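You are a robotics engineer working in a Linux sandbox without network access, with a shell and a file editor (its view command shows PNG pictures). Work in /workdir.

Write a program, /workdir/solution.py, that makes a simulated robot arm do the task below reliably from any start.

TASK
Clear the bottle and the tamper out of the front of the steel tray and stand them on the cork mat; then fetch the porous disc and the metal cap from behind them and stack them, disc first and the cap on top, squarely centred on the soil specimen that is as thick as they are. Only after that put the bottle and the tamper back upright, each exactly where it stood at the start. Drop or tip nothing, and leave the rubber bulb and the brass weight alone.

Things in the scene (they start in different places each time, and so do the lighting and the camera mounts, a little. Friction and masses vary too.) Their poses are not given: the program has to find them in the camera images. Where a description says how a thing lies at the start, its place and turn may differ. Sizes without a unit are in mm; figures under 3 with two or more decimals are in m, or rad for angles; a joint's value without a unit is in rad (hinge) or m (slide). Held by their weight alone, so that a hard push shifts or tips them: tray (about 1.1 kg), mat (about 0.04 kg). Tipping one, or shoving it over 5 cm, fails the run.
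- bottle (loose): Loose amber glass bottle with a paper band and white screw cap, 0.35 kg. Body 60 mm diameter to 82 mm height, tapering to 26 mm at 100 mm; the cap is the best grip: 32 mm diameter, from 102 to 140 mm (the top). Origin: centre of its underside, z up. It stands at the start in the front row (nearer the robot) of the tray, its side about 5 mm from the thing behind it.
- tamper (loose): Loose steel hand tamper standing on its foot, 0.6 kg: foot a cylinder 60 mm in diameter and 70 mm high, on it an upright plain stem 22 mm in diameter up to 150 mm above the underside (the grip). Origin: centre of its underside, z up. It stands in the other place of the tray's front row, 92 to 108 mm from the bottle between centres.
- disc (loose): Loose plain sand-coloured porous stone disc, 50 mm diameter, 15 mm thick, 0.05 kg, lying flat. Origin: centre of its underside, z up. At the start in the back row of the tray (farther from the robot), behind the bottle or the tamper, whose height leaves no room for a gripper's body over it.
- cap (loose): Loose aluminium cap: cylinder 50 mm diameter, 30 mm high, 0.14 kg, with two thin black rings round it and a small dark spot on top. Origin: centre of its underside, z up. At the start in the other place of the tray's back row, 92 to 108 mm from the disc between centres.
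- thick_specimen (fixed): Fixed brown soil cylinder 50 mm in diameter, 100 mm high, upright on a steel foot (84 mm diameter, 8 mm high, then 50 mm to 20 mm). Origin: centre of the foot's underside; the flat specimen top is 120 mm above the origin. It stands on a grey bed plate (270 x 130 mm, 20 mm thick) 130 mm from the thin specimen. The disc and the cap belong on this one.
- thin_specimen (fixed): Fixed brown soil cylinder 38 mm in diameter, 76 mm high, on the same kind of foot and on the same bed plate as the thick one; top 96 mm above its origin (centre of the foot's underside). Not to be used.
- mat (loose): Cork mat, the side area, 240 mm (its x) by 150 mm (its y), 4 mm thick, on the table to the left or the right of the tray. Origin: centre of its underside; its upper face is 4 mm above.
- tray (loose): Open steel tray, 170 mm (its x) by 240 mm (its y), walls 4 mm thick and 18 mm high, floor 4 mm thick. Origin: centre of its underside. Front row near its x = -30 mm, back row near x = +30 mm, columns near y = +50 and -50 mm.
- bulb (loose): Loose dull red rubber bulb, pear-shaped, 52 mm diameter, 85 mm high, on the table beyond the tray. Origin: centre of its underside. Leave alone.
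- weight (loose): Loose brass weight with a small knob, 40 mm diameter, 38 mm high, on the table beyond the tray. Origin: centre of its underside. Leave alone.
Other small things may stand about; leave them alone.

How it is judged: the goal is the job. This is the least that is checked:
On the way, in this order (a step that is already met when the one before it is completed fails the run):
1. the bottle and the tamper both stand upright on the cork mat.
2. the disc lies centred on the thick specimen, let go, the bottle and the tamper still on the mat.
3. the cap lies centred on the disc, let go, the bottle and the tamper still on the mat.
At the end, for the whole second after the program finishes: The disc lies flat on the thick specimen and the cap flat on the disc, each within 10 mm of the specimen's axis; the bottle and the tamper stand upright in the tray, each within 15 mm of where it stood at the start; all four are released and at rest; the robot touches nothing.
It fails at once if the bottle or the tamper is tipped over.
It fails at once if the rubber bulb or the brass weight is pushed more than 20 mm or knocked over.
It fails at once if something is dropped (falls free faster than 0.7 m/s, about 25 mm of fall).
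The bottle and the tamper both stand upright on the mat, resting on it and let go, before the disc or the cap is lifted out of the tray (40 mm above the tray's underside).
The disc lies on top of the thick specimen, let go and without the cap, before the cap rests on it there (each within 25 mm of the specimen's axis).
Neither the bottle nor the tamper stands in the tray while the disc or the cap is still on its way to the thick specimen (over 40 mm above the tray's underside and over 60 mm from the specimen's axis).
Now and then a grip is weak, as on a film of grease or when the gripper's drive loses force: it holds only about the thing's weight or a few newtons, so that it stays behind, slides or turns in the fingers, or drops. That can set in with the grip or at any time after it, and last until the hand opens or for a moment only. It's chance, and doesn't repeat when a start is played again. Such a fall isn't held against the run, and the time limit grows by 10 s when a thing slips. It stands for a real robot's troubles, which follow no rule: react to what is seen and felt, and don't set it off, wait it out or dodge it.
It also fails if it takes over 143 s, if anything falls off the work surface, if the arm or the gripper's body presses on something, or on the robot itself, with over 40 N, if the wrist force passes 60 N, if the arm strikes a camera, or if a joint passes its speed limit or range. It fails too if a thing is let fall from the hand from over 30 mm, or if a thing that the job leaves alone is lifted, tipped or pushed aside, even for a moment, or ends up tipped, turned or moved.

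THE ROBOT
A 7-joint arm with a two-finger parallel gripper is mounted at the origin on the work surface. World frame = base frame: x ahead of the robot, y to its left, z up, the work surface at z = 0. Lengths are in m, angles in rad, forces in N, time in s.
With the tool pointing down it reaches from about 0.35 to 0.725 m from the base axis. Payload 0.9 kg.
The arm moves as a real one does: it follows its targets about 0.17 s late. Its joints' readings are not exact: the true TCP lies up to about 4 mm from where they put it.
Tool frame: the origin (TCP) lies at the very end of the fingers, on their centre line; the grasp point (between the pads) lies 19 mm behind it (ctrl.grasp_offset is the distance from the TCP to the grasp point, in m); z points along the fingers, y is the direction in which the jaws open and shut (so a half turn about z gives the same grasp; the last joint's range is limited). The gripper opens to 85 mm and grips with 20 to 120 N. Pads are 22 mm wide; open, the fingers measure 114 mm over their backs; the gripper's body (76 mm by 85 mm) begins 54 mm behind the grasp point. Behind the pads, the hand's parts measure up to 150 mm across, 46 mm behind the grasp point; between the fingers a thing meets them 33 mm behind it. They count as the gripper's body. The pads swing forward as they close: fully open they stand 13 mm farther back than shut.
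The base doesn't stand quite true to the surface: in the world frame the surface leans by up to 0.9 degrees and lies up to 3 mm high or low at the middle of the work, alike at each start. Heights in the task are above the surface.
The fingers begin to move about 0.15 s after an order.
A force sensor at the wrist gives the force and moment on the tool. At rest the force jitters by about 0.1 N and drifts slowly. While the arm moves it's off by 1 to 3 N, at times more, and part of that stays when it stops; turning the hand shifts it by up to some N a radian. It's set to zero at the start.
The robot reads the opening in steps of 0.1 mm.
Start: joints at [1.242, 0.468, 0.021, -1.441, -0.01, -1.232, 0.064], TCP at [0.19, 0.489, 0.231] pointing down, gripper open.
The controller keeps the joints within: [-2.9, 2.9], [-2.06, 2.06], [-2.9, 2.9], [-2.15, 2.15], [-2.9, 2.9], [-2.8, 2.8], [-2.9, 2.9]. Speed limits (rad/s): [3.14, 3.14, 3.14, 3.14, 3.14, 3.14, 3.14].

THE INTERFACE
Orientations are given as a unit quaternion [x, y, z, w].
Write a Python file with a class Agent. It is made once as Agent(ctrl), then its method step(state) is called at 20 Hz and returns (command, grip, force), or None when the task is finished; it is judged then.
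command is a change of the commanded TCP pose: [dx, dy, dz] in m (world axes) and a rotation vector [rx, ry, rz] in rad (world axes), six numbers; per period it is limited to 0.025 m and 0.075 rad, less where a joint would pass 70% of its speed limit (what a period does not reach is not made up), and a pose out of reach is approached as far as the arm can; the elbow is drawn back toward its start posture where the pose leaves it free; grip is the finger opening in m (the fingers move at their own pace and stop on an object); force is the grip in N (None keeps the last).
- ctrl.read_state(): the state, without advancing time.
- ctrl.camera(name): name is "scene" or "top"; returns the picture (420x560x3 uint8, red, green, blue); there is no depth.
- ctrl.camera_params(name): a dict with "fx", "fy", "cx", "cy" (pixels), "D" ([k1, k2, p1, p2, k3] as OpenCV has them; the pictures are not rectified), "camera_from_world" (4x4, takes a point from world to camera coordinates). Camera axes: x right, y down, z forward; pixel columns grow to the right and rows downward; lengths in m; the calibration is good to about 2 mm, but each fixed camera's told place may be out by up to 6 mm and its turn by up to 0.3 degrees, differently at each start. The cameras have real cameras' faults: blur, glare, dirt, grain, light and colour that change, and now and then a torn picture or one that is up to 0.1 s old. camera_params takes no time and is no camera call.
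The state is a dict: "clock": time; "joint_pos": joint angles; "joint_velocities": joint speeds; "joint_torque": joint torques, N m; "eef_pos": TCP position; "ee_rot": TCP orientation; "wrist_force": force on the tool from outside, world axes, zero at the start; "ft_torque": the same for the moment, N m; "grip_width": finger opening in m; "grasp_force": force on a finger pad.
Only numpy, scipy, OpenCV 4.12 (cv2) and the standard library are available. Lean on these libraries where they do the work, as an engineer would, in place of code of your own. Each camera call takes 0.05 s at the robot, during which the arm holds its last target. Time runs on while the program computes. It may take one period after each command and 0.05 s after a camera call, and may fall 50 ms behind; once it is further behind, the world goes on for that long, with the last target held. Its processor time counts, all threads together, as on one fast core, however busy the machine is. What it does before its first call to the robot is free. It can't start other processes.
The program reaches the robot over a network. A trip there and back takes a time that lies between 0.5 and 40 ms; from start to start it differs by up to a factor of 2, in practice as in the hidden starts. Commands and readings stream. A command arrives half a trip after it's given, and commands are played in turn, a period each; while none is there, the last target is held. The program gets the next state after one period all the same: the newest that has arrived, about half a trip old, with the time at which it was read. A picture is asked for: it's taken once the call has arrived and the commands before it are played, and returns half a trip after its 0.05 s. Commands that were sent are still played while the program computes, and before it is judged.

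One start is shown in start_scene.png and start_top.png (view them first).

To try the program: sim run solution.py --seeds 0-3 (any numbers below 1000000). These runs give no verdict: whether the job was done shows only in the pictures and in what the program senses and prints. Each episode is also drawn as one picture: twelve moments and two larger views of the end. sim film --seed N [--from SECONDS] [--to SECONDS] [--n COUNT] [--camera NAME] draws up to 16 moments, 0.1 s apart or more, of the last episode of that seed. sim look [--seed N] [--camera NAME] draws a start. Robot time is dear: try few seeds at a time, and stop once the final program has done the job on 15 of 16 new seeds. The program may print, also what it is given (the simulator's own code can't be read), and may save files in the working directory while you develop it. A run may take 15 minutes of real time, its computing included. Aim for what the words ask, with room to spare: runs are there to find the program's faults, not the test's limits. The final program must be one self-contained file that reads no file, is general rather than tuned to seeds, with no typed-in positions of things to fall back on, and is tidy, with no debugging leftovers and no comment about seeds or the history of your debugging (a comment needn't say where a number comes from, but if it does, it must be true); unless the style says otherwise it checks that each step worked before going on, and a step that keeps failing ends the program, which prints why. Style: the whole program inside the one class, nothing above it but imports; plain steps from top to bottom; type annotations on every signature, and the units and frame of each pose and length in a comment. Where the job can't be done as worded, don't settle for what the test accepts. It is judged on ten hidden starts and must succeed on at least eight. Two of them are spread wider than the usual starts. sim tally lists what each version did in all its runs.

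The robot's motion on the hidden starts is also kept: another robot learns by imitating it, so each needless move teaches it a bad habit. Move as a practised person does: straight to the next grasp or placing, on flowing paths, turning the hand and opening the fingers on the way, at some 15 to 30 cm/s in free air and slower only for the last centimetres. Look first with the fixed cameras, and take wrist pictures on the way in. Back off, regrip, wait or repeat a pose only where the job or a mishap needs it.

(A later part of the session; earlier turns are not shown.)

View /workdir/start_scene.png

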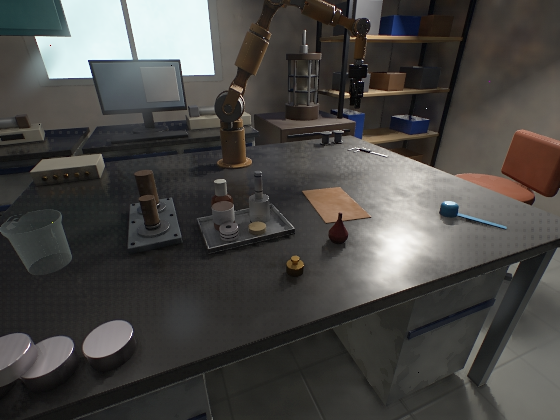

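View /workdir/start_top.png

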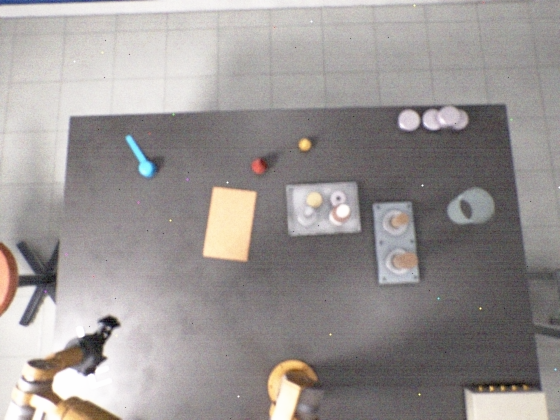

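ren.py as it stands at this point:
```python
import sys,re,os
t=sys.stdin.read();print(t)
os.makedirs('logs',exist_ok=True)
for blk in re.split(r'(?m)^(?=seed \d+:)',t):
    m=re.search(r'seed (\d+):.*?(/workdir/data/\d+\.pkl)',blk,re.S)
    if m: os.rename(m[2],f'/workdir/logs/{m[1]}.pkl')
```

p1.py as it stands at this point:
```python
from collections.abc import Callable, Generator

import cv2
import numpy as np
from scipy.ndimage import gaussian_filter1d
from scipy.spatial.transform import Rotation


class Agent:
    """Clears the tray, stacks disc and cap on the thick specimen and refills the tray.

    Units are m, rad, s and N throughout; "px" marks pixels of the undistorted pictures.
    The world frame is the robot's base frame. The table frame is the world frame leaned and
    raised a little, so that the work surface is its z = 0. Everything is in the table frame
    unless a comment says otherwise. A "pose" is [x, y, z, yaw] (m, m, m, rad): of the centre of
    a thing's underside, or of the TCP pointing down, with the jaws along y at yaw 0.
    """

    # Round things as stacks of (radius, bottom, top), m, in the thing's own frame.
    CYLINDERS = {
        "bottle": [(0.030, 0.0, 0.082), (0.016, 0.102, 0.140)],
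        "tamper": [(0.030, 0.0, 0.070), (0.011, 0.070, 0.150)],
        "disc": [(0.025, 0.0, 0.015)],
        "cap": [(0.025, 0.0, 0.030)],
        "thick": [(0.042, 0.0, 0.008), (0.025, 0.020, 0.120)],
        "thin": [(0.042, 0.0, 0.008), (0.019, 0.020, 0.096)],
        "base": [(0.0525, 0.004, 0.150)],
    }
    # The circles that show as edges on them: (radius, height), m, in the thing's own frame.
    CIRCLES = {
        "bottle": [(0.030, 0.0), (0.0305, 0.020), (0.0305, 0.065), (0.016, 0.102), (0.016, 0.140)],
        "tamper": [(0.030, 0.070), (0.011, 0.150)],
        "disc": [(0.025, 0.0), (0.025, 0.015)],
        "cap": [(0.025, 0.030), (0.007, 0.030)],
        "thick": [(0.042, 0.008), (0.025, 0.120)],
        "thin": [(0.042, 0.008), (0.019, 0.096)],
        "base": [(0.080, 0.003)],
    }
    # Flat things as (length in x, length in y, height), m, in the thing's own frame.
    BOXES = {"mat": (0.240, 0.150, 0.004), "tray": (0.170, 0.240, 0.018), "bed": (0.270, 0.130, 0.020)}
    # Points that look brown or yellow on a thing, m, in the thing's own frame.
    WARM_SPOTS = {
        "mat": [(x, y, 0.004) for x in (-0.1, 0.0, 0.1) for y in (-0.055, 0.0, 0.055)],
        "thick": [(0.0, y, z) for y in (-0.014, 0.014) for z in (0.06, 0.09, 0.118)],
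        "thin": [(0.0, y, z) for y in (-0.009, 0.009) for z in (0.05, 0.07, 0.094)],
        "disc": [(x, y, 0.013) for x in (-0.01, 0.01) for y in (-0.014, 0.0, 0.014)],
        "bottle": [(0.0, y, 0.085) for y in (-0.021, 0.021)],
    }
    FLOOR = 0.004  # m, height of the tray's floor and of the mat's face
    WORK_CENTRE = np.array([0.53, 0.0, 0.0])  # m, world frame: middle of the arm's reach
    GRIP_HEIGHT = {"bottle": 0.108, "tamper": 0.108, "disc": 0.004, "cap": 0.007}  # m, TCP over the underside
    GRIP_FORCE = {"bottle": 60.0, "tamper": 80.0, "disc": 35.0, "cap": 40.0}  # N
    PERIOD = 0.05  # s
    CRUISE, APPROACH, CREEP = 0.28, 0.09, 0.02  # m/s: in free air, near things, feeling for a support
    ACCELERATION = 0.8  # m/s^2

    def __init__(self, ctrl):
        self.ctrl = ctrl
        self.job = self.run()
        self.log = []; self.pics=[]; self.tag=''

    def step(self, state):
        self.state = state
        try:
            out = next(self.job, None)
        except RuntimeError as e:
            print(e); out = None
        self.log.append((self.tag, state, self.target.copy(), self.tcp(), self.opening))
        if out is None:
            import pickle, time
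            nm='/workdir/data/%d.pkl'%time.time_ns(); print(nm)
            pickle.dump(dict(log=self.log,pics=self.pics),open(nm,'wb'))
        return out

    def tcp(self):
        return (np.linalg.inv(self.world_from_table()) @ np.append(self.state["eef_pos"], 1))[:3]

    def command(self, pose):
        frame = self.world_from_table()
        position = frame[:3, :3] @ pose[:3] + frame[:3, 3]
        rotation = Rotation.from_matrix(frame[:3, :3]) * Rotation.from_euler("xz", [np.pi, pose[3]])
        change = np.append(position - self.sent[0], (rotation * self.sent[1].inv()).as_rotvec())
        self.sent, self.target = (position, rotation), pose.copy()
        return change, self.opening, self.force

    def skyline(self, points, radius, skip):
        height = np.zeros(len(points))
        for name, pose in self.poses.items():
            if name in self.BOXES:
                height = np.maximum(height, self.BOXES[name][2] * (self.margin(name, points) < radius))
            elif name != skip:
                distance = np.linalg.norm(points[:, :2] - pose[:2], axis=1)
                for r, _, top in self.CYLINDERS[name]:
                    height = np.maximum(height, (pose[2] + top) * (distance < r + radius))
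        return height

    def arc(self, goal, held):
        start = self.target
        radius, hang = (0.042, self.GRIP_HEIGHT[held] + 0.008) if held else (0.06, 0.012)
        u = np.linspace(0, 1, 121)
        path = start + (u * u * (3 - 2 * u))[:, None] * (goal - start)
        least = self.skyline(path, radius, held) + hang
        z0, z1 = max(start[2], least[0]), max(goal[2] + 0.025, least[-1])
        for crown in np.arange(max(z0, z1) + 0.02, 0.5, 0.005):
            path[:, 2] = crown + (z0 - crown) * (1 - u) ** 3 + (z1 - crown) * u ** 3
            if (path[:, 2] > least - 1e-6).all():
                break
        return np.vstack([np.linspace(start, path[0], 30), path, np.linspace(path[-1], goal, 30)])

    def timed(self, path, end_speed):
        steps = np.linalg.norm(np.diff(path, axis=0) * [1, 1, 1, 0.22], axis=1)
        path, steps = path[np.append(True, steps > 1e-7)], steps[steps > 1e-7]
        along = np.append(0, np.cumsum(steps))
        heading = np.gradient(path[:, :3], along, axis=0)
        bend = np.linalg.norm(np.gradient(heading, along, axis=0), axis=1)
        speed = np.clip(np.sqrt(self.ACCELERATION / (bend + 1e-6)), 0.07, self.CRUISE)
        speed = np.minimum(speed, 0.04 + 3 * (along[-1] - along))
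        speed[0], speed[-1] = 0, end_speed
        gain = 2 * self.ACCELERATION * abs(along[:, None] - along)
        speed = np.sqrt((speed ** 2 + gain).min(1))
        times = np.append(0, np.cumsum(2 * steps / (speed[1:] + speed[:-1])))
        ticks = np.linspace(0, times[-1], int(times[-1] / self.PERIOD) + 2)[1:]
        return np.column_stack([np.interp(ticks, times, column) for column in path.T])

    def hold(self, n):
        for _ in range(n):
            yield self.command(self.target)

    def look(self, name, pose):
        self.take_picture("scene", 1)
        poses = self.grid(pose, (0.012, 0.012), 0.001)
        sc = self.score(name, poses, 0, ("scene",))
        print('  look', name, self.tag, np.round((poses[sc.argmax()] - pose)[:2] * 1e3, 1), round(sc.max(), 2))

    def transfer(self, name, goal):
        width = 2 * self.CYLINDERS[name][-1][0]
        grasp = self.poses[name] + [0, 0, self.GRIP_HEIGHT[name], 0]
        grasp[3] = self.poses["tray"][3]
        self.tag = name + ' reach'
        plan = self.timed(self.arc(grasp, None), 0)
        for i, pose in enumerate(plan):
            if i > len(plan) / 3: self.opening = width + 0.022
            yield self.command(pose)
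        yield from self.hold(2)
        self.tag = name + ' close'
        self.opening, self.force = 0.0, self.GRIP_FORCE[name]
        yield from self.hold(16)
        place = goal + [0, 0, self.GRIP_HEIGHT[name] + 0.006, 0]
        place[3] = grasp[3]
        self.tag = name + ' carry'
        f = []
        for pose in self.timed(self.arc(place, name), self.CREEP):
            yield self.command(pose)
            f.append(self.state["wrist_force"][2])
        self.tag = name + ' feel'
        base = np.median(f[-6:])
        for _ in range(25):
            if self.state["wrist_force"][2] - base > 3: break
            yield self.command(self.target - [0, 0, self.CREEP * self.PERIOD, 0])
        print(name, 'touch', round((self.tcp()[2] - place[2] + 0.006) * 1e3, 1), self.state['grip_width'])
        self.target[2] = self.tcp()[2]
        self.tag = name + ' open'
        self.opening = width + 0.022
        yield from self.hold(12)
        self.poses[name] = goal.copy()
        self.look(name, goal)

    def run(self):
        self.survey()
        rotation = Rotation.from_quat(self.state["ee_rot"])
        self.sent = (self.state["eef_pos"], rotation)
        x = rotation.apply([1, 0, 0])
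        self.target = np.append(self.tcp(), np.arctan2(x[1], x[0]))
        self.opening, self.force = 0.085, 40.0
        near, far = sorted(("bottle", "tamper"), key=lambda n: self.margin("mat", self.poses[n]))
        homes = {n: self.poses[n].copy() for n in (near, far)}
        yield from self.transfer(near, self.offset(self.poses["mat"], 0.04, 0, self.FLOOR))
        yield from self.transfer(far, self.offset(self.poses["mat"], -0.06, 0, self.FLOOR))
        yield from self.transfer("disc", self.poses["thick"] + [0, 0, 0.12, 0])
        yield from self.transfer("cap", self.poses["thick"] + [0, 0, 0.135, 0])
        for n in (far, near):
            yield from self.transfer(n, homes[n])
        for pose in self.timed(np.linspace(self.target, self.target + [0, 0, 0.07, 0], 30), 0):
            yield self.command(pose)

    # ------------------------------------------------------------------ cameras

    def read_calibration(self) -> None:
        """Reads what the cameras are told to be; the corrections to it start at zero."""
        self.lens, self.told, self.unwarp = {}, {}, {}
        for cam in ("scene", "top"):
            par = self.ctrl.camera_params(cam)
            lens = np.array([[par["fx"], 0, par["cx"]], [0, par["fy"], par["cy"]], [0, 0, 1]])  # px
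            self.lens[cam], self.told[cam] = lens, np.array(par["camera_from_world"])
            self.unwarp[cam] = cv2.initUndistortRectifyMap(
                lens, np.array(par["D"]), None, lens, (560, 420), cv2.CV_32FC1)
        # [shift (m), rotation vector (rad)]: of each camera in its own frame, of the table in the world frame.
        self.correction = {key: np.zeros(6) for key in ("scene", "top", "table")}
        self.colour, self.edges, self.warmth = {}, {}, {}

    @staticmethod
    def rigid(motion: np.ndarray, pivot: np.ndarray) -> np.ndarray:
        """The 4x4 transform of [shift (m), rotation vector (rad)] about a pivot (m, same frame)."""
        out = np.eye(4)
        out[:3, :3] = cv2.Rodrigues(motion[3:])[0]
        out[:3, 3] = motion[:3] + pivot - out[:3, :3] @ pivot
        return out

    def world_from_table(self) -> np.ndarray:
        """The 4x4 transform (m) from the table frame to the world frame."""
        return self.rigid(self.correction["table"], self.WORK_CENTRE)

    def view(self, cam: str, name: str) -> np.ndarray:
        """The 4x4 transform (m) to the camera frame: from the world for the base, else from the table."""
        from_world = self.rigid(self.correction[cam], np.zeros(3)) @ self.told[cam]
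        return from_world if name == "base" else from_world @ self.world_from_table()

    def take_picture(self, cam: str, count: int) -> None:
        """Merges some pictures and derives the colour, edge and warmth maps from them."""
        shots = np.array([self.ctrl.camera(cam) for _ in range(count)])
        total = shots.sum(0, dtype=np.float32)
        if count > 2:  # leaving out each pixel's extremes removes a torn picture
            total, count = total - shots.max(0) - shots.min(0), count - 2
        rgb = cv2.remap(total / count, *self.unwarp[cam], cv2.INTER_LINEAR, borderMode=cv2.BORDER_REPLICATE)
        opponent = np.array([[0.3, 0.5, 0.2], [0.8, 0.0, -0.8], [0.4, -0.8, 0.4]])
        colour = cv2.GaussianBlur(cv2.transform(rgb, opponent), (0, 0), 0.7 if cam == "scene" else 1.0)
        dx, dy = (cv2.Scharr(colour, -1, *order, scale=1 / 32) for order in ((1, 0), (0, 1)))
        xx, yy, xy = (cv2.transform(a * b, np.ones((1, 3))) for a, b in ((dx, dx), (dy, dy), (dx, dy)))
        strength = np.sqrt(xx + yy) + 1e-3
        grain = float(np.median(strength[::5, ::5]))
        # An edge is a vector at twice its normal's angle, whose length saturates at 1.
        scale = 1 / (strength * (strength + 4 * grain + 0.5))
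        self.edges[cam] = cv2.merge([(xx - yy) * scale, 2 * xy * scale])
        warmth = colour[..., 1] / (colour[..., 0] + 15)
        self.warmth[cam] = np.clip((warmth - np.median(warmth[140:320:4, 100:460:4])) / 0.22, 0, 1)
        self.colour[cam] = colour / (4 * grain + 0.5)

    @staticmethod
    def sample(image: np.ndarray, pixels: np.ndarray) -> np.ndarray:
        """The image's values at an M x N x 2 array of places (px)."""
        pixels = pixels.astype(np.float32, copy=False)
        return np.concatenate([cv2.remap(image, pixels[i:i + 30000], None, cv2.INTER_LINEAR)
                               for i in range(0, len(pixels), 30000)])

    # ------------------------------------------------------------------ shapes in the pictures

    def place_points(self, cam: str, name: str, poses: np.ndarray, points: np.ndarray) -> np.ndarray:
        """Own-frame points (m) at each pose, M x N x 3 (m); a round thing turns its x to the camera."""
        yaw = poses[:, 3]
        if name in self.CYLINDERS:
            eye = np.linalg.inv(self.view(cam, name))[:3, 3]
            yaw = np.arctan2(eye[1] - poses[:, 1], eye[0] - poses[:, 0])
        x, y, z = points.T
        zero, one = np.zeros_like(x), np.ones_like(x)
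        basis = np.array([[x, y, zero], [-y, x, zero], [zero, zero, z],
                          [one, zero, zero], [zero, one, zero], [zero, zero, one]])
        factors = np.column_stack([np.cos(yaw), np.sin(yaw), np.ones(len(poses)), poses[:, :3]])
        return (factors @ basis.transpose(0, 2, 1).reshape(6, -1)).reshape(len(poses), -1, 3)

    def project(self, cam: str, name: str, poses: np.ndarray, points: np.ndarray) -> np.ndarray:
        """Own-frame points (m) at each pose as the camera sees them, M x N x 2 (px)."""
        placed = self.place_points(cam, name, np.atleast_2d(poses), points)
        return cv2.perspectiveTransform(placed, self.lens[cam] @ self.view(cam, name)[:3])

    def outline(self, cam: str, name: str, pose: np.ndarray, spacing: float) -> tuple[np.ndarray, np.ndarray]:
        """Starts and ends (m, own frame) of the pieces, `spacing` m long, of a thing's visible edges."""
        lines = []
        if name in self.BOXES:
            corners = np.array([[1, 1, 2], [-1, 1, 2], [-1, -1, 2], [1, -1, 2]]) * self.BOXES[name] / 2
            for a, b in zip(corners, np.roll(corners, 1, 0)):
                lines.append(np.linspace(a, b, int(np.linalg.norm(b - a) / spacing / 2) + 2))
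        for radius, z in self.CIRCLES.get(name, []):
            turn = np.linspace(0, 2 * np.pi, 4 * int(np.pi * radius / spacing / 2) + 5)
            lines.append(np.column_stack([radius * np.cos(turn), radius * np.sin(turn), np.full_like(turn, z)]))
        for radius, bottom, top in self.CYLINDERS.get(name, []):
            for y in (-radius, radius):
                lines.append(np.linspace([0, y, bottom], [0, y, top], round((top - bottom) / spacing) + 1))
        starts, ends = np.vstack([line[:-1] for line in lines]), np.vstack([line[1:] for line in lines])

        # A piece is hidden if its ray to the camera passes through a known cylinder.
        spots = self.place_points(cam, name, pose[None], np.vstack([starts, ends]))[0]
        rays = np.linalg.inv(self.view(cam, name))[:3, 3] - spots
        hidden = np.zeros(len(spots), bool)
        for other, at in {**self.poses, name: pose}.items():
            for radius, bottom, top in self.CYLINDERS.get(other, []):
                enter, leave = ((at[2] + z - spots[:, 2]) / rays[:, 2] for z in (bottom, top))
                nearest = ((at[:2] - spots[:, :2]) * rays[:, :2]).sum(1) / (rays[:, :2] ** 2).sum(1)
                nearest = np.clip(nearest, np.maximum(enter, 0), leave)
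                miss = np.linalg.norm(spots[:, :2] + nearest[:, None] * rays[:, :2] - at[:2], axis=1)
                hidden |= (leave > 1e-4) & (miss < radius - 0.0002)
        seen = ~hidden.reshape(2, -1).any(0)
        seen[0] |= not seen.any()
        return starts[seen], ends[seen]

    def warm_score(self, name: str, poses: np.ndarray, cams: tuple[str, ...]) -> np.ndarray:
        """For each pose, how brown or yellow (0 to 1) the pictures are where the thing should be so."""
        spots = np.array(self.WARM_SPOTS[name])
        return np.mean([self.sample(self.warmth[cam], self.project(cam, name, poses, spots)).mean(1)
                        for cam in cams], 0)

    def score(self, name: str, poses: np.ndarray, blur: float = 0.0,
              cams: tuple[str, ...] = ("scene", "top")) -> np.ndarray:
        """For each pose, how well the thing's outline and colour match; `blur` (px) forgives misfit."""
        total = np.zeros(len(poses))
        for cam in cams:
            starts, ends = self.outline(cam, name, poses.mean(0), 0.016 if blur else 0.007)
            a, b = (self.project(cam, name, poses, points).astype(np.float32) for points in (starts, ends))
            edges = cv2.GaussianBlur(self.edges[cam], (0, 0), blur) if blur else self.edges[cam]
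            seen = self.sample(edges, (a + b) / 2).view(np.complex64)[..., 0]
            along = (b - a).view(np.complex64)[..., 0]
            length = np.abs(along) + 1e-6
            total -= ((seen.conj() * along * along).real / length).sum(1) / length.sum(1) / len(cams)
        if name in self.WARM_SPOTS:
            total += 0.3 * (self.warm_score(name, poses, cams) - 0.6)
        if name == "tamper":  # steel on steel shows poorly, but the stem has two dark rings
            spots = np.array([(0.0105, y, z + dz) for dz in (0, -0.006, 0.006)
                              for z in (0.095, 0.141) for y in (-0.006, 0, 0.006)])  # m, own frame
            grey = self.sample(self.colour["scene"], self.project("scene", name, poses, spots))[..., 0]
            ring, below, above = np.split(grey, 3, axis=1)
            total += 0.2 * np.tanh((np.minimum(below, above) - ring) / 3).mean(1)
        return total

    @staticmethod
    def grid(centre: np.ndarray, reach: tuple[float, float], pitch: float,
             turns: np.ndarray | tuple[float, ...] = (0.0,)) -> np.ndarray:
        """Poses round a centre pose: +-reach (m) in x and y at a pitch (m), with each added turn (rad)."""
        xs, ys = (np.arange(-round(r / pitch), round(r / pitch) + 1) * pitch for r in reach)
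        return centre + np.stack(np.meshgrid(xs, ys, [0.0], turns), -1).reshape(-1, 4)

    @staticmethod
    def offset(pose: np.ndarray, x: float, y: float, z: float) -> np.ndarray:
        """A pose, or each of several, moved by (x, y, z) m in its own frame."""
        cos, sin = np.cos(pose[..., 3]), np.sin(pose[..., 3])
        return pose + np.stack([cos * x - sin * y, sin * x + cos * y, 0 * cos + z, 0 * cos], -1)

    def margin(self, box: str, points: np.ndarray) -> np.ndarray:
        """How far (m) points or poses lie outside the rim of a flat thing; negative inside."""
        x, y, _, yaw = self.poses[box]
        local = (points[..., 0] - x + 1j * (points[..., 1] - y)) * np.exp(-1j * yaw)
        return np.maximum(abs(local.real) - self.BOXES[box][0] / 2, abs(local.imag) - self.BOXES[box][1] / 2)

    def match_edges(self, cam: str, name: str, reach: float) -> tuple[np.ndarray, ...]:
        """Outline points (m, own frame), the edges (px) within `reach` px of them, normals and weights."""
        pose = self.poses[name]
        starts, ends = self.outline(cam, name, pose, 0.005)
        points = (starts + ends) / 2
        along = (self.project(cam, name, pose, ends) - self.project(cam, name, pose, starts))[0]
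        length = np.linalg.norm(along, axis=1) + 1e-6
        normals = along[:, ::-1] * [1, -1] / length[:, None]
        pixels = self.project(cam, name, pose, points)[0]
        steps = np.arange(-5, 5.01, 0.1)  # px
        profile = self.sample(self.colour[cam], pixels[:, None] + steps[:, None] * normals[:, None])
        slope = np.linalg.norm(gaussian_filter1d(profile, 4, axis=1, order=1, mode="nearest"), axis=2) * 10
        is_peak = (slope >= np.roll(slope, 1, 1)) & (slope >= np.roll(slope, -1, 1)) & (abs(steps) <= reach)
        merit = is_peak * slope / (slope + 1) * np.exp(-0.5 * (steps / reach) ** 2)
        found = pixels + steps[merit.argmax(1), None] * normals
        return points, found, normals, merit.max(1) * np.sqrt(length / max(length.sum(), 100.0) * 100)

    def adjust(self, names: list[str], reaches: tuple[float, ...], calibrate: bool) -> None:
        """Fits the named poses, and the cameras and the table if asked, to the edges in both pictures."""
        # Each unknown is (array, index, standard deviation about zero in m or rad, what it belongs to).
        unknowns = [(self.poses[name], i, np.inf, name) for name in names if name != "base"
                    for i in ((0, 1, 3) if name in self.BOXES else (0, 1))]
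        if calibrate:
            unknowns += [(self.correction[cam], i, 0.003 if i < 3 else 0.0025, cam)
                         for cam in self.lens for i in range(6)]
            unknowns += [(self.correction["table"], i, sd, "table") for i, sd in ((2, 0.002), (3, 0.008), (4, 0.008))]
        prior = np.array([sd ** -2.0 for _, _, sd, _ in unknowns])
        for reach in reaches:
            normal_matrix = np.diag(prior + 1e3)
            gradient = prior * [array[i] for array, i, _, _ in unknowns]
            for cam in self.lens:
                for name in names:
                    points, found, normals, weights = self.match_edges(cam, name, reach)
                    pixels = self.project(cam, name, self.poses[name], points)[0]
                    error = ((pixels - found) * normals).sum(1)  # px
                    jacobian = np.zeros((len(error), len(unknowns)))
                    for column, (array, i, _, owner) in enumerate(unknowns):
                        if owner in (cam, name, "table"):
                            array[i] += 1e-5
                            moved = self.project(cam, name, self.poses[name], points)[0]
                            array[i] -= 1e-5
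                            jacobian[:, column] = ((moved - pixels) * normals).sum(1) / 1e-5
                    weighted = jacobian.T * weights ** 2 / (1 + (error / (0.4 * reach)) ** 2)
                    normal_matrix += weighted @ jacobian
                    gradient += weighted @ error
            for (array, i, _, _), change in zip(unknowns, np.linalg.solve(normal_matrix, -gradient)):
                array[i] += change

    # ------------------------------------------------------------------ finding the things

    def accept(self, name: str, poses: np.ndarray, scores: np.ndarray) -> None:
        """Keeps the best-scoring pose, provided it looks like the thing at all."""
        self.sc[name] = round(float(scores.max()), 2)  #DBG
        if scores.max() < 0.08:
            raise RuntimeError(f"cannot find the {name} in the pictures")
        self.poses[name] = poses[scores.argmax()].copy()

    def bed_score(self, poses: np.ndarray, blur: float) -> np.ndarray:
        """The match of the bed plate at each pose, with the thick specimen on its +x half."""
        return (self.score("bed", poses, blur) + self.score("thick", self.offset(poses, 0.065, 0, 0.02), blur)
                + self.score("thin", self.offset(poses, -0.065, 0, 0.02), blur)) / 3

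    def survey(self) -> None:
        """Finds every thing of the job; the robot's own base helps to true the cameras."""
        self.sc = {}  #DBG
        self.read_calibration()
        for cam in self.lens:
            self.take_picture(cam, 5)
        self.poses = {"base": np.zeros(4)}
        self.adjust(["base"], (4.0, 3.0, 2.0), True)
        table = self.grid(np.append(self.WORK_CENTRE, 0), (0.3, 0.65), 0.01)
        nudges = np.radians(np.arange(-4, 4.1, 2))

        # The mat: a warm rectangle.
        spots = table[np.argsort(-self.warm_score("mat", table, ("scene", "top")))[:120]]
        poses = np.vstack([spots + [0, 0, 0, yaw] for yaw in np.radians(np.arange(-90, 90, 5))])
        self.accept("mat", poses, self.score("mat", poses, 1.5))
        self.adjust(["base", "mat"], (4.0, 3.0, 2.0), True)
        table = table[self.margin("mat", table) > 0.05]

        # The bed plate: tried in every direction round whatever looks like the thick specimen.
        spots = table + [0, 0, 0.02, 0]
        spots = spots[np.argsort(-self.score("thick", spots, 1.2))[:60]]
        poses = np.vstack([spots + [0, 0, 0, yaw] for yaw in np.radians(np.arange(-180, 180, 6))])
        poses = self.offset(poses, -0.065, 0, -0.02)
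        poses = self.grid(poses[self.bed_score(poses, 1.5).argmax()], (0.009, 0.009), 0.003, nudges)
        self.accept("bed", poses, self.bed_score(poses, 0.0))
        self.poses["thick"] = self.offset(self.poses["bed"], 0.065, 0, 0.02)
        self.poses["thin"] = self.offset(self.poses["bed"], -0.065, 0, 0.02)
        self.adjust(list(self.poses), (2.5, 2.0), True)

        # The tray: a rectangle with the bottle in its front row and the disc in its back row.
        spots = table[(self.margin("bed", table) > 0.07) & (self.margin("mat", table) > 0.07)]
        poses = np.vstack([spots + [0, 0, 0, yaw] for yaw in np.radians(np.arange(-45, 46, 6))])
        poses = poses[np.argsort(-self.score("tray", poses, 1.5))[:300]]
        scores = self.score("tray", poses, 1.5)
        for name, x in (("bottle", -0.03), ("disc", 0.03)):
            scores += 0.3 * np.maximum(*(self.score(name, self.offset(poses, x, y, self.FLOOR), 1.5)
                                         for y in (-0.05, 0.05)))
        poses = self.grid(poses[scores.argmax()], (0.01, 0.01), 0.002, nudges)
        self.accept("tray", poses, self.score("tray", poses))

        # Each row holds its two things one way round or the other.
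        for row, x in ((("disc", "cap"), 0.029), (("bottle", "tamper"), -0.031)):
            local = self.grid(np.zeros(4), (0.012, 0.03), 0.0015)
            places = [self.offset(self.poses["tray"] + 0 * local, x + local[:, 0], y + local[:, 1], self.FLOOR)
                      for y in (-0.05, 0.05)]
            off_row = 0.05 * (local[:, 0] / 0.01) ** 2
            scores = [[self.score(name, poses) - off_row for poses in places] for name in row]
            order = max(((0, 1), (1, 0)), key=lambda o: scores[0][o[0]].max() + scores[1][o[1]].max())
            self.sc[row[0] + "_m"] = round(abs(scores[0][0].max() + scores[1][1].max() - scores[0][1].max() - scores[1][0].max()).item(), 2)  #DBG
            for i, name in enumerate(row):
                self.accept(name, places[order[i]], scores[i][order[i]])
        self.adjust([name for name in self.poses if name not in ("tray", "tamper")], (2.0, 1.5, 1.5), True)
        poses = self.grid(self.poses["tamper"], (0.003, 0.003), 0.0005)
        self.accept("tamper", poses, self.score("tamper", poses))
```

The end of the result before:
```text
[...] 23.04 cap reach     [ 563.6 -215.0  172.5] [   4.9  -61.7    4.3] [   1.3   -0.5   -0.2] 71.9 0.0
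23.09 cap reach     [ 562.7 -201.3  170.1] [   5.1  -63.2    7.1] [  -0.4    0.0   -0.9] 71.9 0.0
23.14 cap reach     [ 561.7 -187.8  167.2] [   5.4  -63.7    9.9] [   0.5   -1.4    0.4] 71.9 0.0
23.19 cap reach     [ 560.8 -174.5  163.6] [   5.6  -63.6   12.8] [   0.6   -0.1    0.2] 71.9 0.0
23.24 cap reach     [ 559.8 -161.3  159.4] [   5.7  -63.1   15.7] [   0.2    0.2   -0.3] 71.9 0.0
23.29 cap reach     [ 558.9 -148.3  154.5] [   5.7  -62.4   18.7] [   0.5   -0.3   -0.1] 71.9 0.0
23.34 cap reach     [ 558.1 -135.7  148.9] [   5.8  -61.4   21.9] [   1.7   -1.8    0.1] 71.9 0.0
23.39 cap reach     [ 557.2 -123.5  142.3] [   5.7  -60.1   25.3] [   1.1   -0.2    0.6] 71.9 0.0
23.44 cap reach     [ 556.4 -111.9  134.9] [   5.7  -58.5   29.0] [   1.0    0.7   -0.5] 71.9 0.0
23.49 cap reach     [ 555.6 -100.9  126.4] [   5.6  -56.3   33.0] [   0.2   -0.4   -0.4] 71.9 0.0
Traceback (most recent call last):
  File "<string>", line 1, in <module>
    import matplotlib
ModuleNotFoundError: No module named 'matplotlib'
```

```bash
cd /workdir; python3 - <<'E'
s=open('p1.py').read()
a=s.index('        near, far = sorted');b=s.index('    # ------------------------------------------------------------------ cameras')
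s=s[:a]+'''        self.opening=0.049
        g=self.offset(self.poses["tray"],-0.125,0,0.012) if self.poses["tray"][0]>.52 else self.offset(self.poses["tray"],0.11,0,0.012)
        for pose in self.timed(self.arc(g,None),0.02): yield self.command(pose)
        base=self.state["wrist_force"][2]
        for _ in range(60):
            if self.state["wrist_force"][2]-base>3: break
            yield self.command(self.target-[0,0,.0007,0])
        print('touch z',self.tcp(),self.state['eef_pos'])

'''+s[b:]
open('probe.py','w').write(s)
E
sim run probe.py --seeds 11-13 | python3 ren.py
```

```text
seed 11: ran (7.77 s, 0.73 s of it while the program computed)
  peaks (forces smoothed over 0.04 s; joint_speed as a share of its limit): {'wrist_N': 45.02, 'joint_speed': 0.18}
  printed:
    touch z [ 0.54820028 -0.1326789  -0.00098965] [ 0.54819251 -0.13268193 -0.0024086 ]
    /workdir/data/1799217340358106888.pkl
seed 12: ran (7.17 s, 0.7 s of it while the program computed)
  peaks (forces smoothed over 0.04 s; joint_speed as a share of its limit): {'wrist_N': 48.75, 'joint_speed': 0.15}
  printed:
    touch z [ 0.52416661  0.07157323 -0.00181092] [ 0.52415202  0.07157242 -0.00260911]
    /workdir/data/1799217339936200837.pkl
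seed 13: ran (7.02 s, 0.72 s of it while the program computed)
  peaks (forces smoothed over 0.04 s; joint_speed as a share of its limit): {'wrist_N': 39.05, 'joint_speed': 0.17}
  printed:
    touch z [ 0.41366175  0.03737407 -0.00158645] [ 0.41365389  0.03737023 -0.00108398]
    /workdir/data/1799217339857248314.pkl
seed 11 drawn, picture: /workdir/pics/film_25_11.png
seed 12 drawn, picture: /workdir/pics/film_25_12.png
seed 13 drawn, picture: /workdir/pics/film_25_13.png
3 run
```

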